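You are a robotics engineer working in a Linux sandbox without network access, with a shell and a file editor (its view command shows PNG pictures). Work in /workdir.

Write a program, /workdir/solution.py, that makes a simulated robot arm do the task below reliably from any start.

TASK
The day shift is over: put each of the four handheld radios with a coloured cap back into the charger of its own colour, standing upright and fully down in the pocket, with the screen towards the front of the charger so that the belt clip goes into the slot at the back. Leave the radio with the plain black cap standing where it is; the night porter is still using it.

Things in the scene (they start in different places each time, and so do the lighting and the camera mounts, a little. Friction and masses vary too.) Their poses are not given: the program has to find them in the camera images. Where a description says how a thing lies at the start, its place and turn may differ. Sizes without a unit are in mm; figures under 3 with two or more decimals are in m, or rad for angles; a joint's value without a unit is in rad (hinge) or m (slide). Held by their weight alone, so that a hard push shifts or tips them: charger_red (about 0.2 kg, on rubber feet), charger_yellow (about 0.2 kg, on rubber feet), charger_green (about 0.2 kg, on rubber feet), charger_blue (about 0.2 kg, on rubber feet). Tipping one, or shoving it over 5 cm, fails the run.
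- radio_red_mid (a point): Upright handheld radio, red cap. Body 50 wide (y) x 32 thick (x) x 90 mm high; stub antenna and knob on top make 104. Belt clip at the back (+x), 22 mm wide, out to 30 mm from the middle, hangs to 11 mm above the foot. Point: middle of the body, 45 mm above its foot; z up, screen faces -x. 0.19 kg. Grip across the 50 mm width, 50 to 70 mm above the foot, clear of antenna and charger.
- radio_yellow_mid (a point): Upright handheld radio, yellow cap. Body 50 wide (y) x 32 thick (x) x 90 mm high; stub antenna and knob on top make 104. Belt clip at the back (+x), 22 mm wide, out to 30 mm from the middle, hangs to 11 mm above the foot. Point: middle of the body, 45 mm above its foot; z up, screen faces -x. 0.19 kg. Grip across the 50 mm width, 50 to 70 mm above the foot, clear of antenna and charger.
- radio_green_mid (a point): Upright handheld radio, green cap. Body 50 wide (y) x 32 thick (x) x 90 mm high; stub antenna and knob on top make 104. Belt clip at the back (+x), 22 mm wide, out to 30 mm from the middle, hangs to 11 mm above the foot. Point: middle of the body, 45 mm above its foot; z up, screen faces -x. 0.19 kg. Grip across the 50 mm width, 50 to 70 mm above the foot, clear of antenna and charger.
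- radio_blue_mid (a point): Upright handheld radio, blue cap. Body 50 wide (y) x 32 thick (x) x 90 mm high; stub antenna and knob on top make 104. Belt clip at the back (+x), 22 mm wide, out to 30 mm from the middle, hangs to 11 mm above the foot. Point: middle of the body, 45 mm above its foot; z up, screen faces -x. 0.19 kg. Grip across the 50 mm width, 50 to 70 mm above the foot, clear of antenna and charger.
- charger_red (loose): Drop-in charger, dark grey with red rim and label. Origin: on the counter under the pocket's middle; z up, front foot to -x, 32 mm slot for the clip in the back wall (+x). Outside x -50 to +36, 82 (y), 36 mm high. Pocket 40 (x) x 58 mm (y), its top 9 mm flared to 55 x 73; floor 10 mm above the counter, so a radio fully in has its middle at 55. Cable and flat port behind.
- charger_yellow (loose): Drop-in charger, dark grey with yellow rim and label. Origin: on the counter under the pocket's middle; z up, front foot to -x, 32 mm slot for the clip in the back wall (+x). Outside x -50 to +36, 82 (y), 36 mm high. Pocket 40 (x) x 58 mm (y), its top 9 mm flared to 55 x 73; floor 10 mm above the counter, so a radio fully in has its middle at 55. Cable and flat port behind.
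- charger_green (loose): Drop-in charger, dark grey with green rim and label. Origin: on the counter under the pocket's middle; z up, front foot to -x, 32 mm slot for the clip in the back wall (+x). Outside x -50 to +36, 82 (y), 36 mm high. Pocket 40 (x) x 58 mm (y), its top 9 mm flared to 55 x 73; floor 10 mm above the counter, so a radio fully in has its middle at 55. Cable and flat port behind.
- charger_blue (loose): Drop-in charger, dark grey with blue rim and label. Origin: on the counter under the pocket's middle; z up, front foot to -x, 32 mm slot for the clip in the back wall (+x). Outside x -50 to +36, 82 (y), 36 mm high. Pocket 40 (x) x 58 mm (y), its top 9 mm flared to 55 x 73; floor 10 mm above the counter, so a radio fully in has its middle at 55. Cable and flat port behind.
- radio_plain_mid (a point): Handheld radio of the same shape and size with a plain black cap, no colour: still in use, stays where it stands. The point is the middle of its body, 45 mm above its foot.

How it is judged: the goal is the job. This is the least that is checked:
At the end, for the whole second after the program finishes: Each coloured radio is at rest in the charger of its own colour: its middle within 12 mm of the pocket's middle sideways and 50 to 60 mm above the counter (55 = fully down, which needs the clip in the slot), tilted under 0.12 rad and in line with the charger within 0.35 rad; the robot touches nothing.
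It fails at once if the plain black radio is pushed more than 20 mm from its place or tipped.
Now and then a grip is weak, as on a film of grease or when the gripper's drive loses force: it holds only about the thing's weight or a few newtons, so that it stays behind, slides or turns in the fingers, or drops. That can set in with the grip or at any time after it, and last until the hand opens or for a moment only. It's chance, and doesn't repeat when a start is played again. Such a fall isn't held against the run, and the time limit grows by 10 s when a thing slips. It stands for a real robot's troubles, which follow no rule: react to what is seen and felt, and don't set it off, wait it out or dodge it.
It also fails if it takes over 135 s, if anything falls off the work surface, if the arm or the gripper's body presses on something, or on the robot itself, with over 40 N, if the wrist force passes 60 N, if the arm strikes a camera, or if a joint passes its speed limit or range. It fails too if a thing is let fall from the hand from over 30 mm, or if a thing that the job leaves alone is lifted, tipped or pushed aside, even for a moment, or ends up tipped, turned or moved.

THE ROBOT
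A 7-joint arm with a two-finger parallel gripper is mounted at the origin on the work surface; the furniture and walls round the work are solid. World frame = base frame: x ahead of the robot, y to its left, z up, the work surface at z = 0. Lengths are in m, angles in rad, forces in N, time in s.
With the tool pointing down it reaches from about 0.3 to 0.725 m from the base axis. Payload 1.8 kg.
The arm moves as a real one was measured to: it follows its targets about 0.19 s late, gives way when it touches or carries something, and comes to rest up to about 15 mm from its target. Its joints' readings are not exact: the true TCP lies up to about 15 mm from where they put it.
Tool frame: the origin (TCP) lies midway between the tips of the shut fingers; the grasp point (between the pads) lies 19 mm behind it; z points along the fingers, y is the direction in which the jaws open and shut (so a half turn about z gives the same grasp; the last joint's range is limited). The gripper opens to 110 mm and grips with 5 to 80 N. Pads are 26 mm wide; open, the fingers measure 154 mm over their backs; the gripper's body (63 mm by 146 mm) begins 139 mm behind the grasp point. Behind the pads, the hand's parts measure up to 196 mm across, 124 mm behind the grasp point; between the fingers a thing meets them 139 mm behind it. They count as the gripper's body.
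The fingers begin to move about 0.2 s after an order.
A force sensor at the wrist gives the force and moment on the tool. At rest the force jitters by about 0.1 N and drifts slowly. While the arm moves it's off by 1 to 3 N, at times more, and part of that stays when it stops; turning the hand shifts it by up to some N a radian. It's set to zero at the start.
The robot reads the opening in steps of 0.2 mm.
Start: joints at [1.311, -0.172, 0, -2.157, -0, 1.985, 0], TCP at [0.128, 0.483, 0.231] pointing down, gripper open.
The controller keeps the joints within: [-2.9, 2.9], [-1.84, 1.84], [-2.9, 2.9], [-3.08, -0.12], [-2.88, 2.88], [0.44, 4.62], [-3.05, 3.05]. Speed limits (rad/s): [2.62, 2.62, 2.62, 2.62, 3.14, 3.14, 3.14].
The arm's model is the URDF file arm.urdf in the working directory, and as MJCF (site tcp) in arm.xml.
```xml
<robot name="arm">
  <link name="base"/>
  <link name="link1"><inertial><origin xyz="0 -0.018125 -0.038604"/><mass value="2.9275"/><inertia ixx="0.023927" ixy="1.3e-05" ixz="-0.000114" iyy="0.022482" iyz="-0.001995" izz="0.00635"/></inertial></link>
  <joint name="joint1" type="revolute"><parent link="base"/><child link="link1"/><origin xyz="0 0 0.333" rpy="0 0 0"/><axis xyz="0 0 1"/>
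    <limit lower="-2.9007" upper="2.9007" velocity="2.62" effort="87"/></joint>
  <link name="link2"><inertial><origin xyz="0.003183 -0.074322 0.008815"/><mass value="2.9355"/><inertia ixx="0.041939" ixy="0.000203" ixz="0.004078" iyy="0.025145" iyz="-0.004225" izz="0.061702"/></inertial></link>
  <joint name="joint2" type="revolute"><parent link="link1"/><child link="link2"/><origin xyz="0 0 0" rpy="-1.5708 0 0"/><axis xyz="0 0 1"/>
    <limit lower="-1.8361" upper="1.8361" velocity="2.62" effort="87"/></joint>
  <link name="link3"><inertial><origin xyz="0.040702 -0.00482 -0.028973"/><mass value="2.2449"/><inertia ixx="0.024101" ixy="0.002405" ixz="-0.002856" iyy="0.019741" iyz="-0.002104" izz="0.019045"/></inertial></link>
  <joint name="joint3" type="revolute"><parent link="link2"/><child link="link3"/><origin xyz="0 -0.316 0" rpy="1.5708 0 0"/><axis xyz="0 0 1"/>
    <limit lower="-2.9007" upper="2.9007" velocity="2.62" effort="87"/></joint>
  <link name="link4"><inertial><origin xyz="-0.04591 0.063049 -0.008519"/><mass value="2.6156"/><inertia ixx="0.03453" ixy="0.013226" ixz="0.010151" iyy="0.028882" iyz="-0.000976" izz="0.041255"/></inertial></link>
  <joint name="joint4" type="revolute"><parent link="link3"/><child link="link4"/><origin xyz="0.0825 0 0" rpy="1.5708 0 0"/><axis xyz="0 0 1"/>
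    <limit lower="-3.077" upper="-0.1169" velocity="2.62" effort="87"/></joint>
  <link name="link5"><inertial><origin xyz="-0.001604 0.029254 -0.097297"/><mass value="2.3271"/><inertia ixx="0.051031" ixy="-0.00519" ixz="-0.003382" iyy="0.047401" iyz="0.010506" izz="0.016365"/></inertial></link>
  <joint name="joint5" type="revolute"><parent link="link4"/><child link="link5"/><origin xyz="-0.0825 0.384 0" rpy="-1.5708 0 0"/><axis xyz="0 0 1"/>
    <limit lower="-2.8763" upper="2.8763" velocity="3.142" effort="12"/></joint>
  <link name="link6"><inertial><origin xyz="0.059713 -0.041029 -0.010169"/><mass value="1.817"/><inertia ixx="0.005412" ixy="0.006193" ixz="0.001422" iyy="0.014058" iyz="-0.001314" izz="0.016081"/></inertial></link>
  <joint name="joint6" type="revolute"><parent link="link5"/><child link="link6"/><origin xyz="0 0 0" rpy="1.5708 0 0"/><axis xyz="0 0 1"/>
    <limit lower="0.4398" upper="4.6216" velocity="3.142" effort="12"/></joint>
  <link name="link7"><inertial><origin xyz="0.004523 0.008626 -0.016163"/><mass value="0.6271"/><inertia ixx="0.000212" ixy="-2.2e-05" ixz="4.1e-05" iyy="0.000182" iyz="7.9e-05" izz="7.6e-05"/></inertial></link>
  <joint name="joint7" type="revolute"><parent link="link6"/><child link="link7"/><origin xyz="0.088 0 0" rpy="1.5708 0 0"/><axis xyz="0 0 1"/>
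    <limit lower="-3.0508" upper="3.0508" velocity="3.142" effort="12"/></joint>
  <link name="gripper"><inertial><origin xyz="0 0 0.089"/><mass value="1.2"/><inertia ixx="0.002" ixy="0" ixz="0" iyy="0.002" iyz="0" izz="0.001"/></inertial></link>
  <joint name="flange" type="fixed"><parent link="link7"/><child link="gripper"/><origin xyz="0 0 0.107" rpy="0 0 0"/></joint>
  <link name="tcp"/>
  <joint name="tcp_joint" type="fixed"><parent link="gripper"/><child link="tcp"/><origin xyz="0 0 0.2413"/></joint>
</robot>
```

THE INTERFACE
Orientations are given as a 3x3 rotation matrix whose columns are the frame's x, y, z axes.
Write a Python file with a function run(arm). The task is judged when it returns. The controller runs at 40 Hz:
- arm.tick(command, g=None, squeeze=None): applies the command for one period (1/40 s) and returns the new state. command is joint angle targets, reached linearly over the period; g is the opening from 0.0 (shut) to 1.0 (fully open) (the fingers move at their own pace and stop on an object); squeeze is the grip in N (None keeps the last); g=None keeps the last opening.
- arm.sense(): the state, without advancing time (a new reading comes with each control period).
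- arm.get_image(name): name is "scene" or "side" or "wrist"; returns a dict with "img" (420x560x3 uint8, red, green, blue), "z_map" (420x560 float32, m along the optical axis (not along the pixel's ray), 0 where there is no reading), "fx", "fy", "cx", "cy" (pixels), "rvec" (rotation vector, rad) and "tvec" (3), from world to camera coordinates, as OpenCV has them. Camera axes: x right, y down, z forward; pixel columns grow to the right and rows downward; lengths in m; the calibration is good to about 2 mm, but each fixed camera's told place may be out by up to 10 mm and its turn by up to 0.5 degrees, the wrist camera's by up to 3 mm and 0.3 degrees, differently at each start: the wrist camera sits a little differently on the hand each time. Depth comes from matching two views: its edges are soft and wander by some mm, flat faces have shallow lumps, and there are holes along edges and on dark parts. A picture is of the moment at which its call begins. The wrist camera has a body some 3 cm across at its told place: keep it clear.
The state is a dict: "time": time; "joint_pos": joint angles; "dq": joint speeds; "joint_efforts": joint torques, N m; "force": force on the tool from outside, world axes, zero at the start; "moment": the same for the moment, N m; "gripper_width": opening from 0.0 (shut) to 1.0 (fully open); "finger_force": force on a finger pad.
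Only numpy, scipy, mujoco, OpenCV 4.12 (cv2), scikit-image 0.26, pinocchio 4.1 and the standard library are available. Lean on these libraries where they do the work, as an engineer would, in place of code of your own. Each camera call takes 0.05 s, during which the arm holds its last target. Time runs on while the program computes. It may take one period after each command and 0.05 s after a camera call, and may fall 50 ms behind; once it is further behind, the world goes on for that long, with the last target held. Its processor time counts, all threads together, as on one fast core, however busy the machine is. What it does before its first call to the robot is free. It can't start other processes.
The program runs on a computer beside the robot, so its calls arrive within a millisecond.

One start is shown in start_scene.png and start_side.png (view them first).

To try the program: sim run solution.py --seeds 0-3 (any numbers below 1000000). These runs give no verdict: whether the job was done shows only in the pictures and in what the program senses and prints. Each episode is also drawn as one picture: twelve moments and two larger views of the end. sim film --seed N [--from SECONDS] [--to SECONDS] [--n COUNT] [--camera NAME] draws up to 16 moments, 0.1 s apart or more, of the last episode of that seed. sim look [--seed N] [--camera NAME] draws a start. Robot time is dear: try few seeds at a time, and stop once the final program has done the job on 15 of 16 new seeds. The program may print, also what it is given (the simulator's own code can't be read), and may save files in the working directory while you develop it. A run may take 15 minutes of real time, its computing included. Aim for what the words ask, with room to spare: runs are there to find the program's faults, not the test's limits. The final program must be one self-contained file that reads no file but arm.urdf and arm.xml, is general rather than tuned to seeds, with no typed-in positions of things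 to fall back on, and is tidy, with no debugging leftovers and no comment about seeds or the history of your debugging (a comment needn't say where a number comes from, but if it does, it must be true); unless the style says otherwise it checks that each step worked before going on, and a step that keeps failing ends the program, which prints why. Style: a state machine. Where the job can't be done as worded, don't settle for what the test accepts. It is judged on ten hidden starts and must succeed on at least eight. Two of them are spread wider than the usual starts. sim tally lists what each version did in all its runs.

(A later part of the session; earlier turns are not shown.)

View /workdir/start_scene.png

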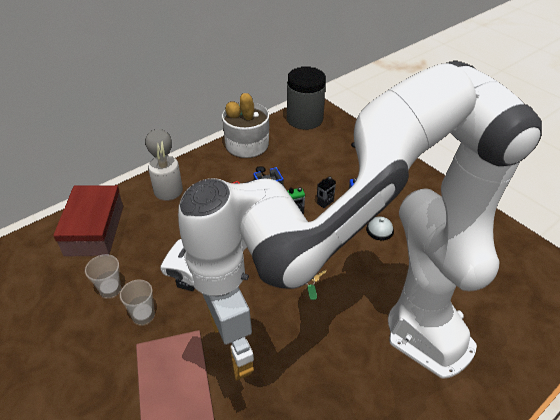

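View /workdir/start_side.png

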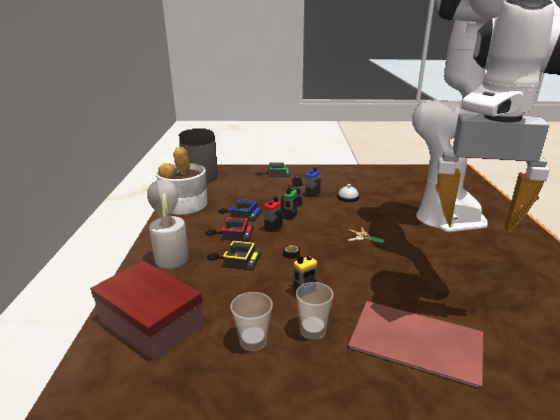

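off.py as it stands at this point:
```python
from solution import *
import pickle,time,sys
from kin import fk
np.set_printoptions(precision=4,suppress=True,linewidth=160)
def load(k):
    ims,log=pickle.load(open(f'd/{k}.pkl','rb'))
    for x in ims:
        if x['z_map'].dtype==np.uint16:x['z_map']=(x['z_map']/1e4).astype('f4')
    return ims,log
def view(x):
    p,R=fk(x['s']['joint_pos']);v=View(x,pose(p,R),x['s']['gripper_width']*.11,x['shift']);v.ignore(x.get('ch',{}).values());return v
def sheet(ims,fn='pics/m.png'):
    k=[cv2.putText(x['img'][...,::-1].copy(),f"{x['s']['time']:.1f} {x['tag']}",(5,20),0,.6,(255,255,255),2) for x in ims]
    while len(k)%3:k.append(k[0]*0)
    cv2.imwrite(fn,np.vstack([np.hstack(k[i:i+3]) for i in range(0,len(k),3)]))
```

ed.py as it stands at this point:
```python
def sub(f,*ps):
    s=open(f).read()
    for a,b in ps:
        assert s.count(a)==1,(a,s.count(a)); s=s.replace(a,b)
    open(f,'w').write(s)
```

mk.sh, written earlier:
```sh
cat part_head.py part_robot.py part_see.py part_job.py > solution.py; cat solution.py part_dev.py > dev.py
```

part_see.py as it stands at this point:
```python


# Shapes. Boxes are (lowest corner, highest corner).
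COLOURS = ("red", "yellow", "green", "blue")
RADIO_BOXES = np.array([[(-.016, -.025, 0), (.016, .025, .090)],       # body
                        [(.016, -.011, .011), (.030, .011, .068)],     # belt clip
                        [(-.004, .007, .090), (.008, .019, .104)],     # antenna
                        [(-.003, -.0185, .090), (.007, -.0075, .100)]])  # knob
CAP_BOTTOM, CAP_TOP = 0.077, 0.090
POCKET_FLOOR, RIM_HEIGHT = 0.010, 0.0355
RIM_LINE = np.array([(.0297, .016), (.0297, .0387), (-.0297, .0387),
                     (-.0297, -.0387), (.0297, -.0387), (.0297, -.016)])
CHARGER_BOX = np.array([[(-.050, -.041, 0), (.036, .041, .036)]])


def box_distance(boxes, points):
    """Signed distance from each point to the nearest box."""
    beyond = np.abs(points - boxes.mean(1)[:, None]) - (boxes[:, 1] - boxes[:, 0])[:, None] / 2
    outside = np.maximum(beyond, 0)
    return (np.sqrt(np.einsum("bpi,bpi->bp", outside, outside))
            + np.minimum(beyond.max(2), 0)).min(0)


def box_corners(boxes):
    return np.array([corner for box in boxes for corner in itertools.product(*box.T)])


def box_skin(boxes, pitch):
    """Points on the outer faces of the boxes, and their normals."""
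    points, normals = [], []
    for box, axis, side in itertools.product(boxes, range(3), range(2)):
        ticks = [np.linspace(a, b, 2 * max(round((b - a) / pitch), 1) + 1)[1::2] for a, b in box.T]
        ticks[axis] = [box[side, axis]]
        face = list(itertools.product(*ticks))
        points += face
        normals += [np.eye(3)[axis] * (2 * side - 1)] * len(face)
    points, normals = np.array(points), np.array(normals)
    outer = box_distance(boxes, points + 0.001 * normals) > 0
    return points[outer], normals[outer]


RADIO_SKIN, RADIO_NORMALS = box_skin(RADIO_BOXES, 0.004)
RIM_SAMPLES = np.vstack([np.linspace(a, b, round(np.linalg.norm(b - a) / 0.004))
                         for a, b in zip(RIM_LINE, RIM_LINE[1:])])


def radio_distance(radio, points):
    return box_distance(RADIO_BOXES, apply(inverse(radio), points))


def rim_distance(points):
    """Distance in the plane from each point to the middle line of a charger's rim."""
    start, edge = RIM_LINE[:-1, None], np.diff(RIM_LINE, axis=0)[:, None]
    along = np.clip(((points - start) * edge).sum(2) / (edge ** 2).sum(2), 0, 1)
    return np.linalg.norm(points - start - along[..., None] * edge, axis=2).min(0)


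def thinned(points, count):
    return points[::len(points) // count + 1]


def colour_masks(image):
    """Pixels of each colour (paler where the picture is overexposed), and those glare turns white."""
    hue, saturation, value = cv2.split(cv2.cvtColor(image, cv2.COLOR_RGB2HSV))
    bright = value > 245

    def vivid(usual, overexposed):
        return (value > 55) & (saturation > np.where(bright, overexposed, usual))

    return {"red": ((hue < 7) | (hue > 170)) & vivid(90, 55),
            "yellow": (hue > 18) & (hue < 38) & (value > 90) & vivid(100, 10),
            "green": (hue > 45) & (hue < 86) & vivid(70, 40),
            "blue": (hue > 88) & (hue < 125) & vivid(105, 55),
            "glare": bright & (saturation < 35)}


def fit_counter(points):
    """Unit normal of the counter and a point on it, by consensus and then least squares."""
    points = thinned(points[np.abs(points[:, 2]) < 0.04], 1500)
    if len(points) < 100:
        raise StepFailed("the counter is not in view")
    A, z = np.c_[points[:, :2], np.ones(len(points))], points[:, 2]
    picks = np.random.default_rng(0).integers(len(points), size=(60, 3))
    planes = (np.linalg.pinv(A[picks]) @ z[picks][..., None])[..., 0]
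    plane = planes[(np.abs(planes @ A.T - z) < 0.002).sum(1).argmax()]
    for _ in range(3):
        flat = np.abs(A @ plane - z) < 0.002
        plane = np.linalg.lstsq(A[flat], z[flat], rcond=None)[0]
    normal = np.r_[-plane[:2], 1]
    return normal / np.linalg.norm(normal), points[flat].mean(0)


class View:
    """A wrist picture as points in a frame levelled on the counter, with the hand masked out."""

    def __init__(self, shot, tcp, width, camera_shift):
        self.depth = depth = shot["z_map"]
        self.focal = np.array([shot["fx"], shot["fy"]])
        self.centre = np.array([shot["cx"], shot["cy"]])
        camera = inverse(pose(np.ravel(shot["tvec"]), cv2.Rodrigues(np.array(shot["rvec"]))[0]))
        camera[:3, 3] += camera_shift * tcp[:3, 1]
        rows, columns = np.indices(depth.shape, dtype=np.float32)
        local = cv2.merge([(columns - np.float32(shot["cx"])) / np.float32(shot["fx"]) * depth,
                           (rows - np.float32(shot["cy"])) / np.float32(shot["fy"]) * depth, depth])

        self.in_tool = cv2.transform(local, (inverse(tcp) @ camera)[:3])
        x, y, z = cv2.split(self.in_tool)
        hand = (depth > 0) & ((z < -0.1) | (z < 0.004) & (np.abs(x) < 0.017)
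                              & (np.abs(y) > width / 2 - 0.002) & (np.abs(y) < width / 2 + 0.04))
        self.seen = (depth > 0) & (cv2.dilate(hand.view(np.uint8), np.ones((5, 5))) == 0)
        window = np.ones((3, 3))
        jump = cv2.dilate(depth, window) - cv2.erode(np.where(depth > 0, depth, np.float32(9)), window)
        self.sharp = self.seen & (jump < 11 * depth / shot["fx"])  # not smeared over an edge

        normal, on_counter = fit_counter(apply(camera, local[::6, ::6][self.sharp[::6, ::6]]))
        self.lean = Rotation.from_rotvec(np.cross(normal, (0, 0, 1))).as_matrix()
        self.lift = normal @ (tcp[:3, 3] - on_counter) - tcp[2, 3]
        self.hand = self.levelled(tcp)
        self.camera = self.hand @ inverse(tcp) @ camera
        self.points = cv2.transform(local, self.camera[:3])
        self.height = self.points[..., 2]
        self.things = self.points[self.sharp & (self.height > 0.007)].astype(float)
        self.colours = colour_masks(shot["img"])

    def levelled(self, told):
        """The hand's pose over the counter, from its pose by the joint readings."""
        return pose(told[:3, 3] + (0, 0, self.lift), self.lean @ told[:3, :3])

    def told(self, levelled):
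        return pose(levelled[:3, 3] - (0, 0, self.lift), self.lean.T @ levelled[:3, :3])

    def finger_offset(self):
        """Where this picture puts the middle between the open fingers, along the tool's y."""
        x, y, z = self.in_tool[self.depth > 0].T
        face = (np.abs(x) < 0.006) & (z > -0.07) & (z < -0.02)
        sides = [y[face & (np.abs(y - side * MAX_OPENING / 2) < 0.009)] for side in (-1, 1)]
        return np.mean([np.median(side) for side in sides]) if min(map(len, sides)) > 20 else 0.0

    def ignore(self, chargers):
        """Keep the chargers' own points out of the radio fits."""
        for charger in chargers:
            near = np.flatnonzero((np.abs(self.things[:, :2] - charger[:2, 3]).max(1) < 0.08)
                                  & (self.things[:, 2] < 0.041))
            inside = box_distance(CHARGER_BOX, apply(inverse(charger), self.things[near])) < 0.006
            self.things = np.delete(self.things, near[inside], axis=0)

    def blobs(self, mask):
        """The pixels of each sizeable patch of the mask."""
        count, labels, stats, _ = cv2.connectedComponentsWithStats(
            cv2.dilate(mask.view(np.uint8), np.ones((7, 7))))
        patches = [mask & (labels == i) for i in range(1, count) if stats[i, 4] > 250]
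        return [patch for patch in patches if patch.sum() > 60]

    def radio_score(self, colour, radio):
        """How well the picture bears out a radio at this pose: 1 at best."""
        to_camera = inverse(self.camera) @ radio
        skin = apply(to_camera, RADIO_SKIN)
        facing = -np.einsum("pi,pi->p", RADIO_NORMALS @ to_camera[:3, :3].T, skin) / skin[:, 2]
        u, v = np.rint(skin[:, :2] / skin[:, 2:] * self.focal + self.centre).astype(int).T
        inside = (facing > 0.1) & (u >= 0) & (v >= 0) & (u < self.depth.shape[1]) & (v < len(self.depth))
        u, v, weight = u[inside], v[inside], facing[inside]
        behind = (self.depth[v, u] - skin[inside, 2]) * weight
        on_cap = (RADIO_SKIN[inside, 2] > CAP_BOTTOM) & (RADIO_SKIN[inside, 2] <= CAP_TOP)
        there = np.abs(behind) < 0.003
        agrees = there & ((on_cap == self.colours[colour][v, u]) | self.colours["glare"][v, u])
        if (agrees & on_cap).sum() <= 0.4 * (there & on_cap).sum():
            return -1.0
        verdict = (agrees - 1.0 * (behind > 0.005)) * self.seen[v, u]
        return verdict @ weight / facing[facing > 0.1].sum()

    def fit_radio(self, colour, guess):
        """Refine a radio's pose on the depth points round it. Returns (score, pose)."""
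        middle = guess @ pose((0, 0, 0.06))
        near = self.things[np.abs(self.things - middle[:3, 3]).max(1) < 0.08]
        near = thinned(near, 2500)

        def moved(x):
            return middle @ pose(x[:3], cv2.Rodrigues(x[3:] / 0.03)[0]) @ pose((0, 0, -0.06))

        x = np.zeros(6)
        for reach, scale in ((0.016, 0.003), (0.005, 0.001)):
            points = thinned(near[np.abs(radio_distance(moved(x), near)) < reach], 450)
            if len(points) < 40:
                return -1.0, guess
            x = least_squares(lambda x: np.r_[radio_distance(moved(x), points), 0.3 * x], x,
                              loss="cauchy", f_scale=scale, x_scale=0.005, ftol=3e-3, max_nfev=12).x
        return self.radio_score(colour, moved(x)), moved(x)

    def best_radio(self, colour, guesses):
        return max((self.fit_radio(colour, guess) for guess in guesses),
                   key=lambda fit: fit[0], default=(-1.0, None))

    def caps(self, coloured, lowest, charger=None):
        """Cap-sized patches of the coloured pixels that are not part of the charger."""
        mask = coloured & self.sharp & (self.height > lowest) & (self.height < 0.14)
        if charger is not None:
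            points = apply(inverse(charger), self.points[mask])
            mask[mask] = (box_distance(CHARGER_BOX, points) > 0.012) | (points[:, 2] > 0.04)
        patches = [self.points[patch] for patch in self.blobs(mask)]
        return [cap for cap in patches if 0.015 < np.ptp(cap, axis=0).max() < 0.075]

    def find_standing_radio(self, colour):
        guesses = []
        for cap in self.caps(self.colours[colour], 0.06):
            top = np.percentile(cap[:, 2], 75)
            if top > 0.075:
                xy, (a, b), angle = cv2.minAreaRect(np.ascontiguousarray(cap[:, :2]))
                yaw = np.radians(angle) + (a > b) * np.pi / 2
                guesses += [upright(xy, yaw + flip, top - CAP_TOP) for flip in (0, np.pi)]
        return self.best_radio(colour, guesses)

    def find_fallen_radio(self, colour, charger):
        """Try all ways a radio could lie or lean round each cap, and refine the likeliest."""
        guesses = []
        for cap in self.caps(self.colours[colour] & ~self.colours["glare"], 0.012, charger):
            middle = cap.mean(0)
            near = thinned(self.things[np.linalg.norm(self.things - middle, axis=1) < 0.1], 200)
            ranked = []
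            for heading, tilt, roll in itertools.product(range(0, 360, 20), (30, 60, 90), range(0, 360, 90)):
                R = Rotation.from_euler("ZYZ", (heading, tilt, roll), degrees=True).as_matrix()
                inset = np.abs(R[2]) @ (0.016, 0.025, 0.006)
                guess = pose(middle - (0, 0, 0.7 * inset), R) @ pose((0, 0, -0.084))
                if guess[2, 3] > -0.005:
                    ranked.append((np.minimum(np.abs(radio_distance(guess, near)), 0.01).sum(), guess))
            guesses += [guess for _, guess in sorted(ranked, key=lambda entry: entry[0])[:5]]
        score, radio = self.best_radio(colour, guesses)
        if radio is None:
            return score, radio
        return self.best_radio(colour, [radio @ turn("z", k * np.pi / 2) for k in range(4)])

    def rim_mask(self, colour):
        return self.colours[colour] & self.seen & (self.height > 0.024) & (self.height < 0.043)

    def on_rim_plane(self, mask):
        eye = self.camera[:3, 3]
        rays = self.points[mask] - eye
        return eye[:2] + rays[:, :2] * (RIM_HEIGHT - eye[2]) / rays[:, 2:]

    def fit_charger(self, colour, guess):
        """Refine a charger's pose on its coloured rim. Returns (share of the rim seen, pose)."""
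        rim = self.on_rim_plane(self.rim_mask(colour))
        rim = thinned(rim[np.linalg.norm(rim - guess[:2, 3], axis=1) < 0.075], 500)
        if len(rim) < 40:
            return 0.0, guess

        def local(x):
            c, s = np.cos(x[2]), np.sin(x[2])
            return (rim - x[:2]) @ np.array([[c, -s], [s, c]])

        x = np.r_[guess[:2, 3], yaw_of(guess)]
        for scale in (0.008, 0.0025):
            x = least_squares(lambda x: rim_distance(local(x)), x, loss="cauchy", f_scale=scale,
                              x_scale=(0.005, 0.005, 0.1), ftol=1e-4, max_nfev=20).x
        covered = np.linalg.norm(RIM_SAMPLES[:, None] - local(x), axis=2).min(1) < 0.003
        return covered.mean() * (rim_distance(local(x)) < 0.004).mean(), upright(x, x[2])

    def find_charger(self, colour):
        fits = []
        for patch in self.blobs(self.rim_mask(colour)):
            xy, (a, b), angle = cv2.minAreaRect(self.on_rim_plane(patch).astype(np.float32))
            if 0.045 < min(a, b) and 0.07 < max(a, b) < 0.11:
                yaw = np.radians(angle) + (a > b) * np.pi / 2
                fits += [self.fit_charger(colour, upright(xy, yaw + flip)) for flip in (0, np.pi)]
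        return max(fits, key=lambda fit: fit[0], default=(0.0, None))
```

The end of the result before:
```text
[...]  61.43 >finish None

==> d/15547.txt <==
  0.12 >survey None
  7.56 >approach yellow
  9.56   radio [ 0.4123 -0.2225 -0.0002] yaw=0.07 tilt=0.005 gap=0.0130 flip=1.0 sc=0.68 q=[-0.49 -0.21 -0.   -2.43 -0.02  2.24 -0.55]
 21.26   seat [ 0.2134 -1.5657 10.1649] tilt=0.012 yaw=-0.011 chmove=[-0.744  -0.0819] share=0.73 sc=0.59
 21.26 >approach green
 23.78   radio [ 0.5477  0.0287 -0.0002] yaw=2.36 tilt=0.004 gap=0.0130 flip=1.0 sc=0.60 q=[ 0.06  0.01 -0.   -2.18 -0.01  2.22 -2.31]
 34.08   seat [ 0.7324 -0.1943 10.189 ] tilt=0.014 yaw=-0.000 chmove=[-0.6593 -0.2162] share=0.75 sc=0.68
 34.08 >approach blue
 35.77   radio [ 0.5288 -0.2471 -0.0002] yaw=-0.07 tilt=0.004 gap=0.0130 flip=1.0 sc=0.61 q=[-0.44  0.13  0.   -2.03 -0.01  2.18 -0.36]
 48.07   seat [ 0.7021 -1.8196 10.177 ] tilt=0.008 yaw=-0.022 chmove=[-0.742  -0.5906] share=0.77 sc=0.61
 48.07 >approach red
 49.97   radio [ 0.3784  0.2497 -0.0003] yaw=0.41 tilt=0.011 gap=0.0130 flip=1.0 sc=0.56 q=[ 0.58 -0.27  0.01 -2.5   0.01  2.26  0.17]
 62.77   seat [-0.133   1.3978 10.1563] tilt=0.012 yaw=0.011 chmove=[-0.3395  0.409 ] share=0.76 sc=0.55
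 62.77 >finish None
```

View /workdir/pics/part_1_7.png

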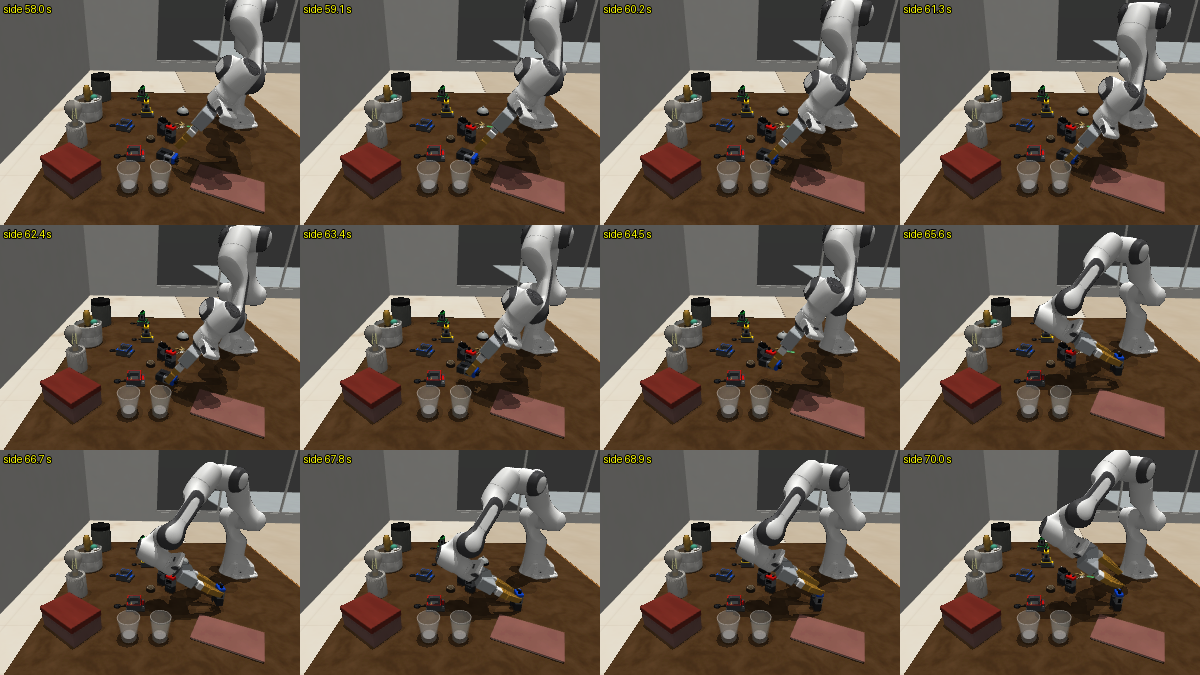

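```bash
cd /workdir; cat > t6.py <<'E'
from off import *
import glob
for k,t in(('15495',42.4),('15497',50.3),('15497',56.4),('15498',25.16),('15498',49.17)):
    ims,log=load(k);L=[x[2] for x in log if t-.5<x[2]['time']<t+.5]
    print(k,t,[round(s['finger_force']) for s in L],'\n   ',[round(s['gripper_width']*110,1) for s in L][::2])
ims,_=load('15538');S=[x for x in ims if x['colour']=='red' and x['tag']!='survey']
for x in S:
    v=view(x);x['img']=x['img'].copy();x['img'][:140,:187]=cv2.resize(v.colours['red'].astype('u1')*255,(187,140))[...,None]
sheet(S[:6])
o=[]
for f in sorted(glob.glob('d/fx_*.png')):
    a=cv2.imread(f);s0,s1=a[130:390,60:460],a[130:390,1120+60:1120+460];o.append(np.hstack([s1,np.clip(cv2.absdiff(s0,s1)*2.,0,255).astype('u1')]))
cv2.imwrite('pics/m2.png',np.vstack([np.hstack(o[i:i+2]) for i in range(0,6,2)]))
E
python3 t6.py
```

View /workdir/pics/m.png

View /workdir/pics/m2.png

```text
15495 42.4 [0, 0, 0, 0, 0, 0, 0, 0, 0, 0, 0, 0, 0, 0, 45, 45, 45, 45, 45, 45, 45, 19, 8, 6, 5, 5, 5, 5, 5, 5, 5, 5, 5, 5, 5, 5, 5, 5] 
    [76.0, 76.0, 76.0, 76.0, 76.0, 73.0, 59.1, 47.7, 47.7, 47.7, 47.7, 49.3, 49.5, 49.5, 49.5, 49.5, 49.5, 49.5, 49.5]
15497 50.3 [0, 0, 0, 0, 0, 0, 0, 0, 0, 0, 0, 0, 2, 45, 45, 45, 45, 45, 45, 45, 20, 14, 12, 12, 12, 12, 12, 12, 12, 12, 12, 12, 12, 12, 12, 12, 12, 12] 
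    [76.0, 76.0, 76.0, 76.0, 76.0, 66.9, 50.2, 47.7, 47.7, 47.7, 48.8, 49.1, 49.1, 49.1, 49.1, 49.1, 49.1, 49.1, 49.1]
15497 56.4 [45, 45, 45, 45, 45, 45, 45, 45, 45, 45, 45, 45, 45, 45, 45, 45, 45, 45, 45, 45, 45, 24, 19, 18, 45, 45, 45, 45, 45, 45, 45, 45, 45, 45, 45, 45, 45, 45] 
    [47.7, 47.7, 47.7, 47.7, 47.7, 47.7, 47.7, 47.7, 47.7, 47.7, 47.6, 48.8, 47.6, 47.6, 47.6, 47.6, 47.6, 47.6, 47.6]
15498 25.16 [0, 0, 0, 0, 0, 0, 0, 0, 0, 0, 4, 45, 45, 45, 45, 45, 45, 45, 45, 19, 8, 6, 5, 5, 5, 5, 5, 5, 5, 5, 5, 5, 5, 5, 5, 5, 5, 5] 
    [76.0, 76.0, 76.0, 76.0, 66.9, 50.2, 47.9, 47.9, 47.9, 47.7, 49.3, 49.5, 49.5, 49.5, 49.5, 49.5, 49.5, 49.5, 49.5]
15498 49.17 [45, 45, 45, 45, 45, 45, 45, 45, 45, 45, 45, 45, 45, 45, 45, 45, 45, 45, 33, 21, 18, 45, 45, 45, 45, 45, 45, 45, 45, 45, 45, 45, 45, 45, 45, 45, 45, 45] 
    [47.7, 47.7, 47.7, 47.7, 47.7, 47.7, 47.7, 47.7, 47.7, 48.1, 49.0, 47.7, 47.7, 47.7, 47.7, 47.7, 47.7, 47.7, 47.7]
```

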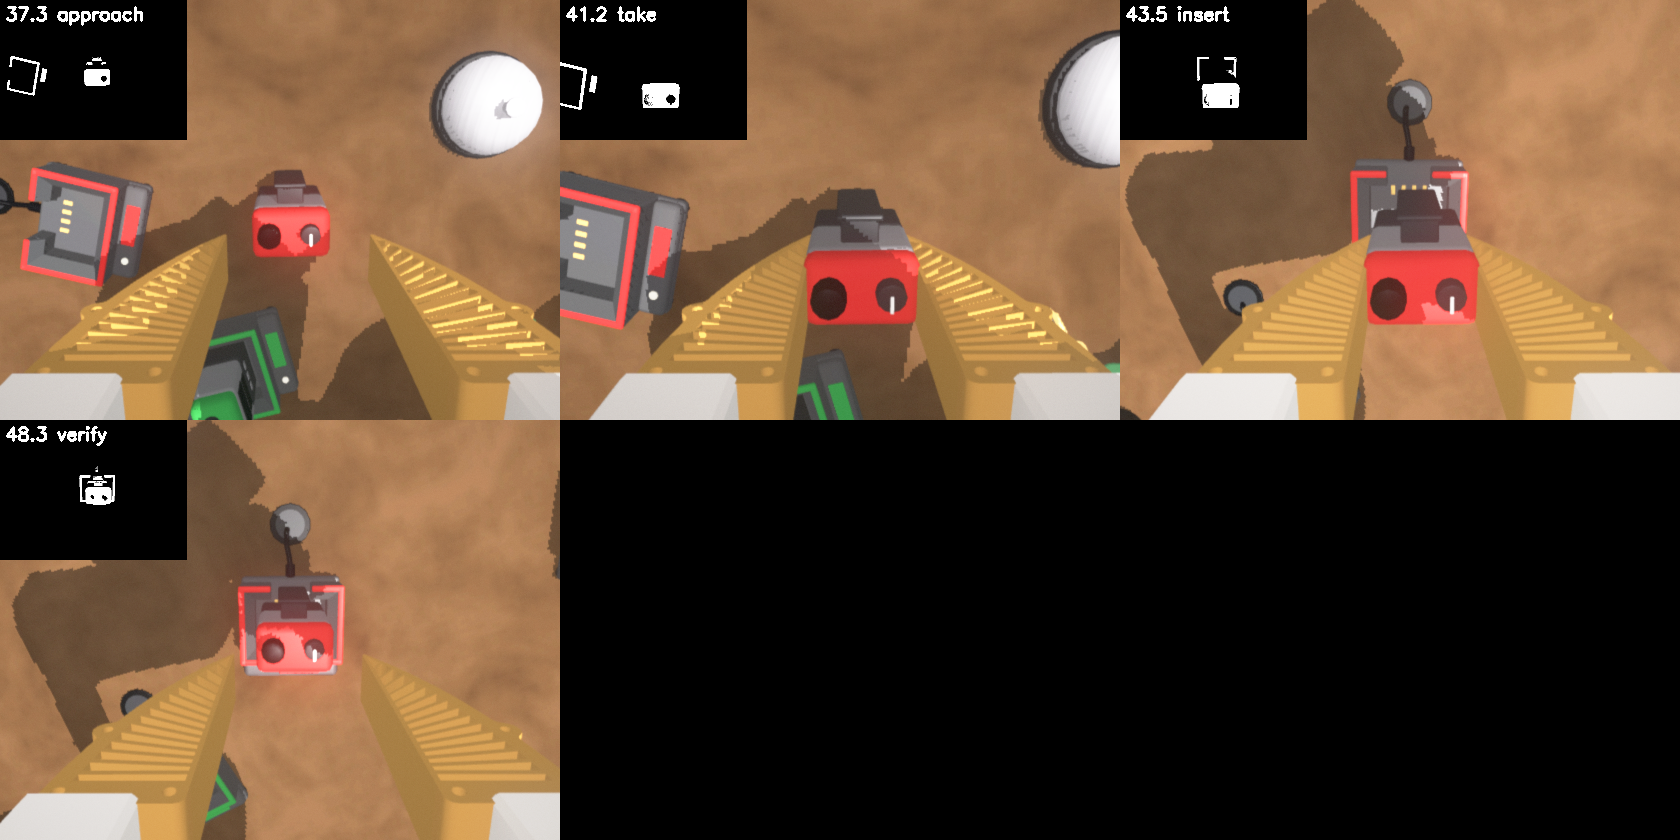

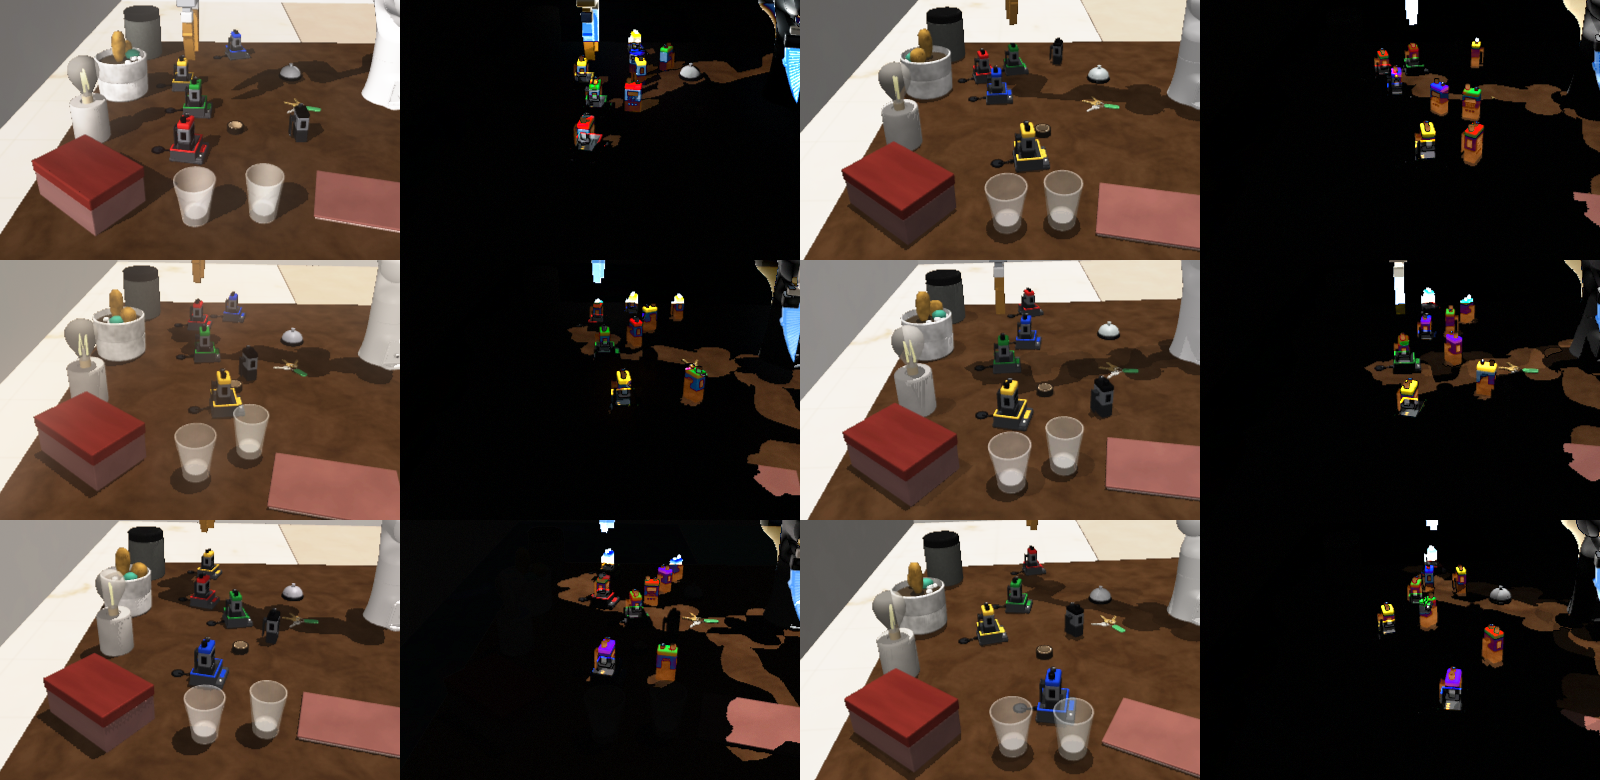

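```bash
cd /workdir; python3 - <<'E'
from ed import sub
sub('part_see.py',
('''        agrees = there & ((on_cap == self.colours[colour][v, u]) | self.colours["glare"][v, u])''','''        agrees = there & (~on_cap | self.colours[colour][v, u] | self.colours["glare"][v, u])'''),
("np.where(bright, overexposed, usual))","np.where(bright, overexposed, usual + 35 * (value < 110)))"))
E
cat > part_hook2.py <<'E'

def hook(j,a,note):
    """Test rig: let go of the first radio while it is being carried."""
    tick=a.tick;st=dict(n=0,at=int(open('kind.txt').read()))
    def t(c,g=None,sq=None):
        if a.tag=='carry' or st['n']>=st['at']: st['n']+=1
        if st['at']<=st['n']<st['at']+7: g=.53
        return tick(c,g,sq)
    a.tick=t
E
echo 'cat dev.py part_hook2.py > devdrop.py' >> mk.sh; sh mk.sh; mv d/*.txt d/fx* old; echo 62 > kind.txt; sim run devdrop.py --seeds 16 2>&1 | grep -v '^      [ F]'; cat d/*.txt
```

```text
seed 16: ran (68.31 s, 1.33 s of it while the program computed)
  peaks (forces smoothed over 0.04 s; joint_speed as a share of its limit): {'wrist_N': 4.75, 'joint_speed': 0.65}
  printed:
      14.4 s  carry (yellow): the grip gave way
      31.6 s  the green radio is in its charger
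      45.1 s  the blue radio is in its charger
      58.6 s  the red radio is in its charger
      58.6 s  choose (all radios): there is no room to grip: yellow
      66.3 s  giving up after repeated failures; the last was in choose (all radios): there is no room to grip: yellow
    saved 15652
seed 16 drawn, picture: /workdir/pics/film_20_16.png
1 run
  0.12 >survey None
  7.50 >choose None
  7.50 >approach yellow
  9.41   radio [ 0.451  -0.3578  0.    ] yaw=0.54 tilt=0.011 gap=0.0130 flip=1.0 sc=0.66 q=[-0.67  0.11  0.   -2.05 -0.03  2.18 -1.2 ]
  9.41 >take yellow
 12.56   held d=1.2 p=[ 0.4168 -0.6452 42.707 ] tilt=0.012 w=47.9 sc=0.65
 12.56 >carry yellow
 14.36 >recover yellow
 14.88   held d=-1000.0 p=[ 0.4168 -0.6452 42.707 ] tilt=0.012 w=0.5 sc=-1.00
 16.85 >relocate yellow
 16.88 >choose yellow
 16.88 >approach green
 20.14   radio [ 0.4409 -0.1891 -0.    ] yaw=-3.11 tilt=0.005 gap=0.0130 flip=1.0 sc=0.65 q=[-0.4  -0.17  0.   -2.39 -0.01  2.24  2.73]
 20.14 >take green
 23.54   held d=1.4 p=[-2.2869 -0.8894 41.6872] tilt=0.013 w=47.7 sc=0.65
 23.54 >carry green
 26.94 >insert green
 26.97   held d=0.9 p=[-2.3338 -1.9519 41.8524] tilt=0.011 w=47.7 sc=0.59
 29.89   lower err=[ 0.5749 -0.2272 -2.1471 -0.4541 -1.3833 -0.6454] Fmax=[1.1 0.6 6.9] Fend=[-1.1  0.6  6.9]
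 31.54 >verify green
 31.57   seat [ 0.0759 -2.3641 10.2467] tilt=0.023 yaw=-0.022 chmove=[-0.4647  0.2162] share=0.77 sc=0.65
 31.57 >choose green
 31.57 >approach blue
 33.57   radio [ 0.4686 -0.0147 -0.0001] yaw=0.16 tilt=0.011 gap=0.0130 flip=1.0 sc=0.65 q=[-0.02 -0.21 -0.01 -2.44 -0.04  2.26 -0.17]
 33.57 >take blue
 36.72   held d=2.0 p=[-0.0918 -1.8361 42.4089] tilt=0.015 w=47.7 sc=0.64
 36.72 >carry blue
 39.77 >insert blue
 39.97   held d=0.2 p=[-0.1968 -1.8442 42.5596] tilt=0.016 w=47.7 sc=0.63
 43.42   lower err=[-0.5484 -0.626  -2.3289 -1.6107  1.6712 -0.7678] Fmax=[0.6 1.  4.6] Fend=[ 0.2 -0.   1.8]
 45.07 >verify blue
 45.09   seat [ 0.8086 -0.3043 10.3926] tilt=0.004 yaw=0.033 chmove=[-0.6813 -0.1404] share=0.75 sc=0.66
 45.09 >choose blue
 45.09 >approach red
 47.24   radio [ 0.2852  0.341  -0.0001] yaw=-1.16 tilt=0.001 gap=0.0130 flip=1.0 sc=0.64 q=[ 0.88 -0.28  0.   -2.51 -0.01  2.25  2.06]
 47.24 >take red
 50.64   held d=1.9 p=[-1.6195 -0.6204 41.7253] tilt=0.012 w=47.7 sc=0.67
 50.64 >carry red
 53.94 >insert red
 53.97   held d=0.1 p=[-1.2572 -0.7838 41.8225] tilt=0.006 w=47.7 sc=0.62
 56.89   lower err=[ 0.5006 -0.1559 -2.1214 -0.5547 -1.2921 -0.6598] Fmax=[1.4 1.  9.7] Fend=[-1.4 -1.   9.7]
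 58.54 >verify red
 58.57   seat [-0.0437 -0.5658 10.3149] tilt=0.003 yaw=0.006 chmove=[-0.6814  0.2073] share=0.76 sc=0.64
 58.57 >choose red
 58.57 >recover None
 58.57 >relocate None
 58.57 >survey None
 66.33 >choose None
```

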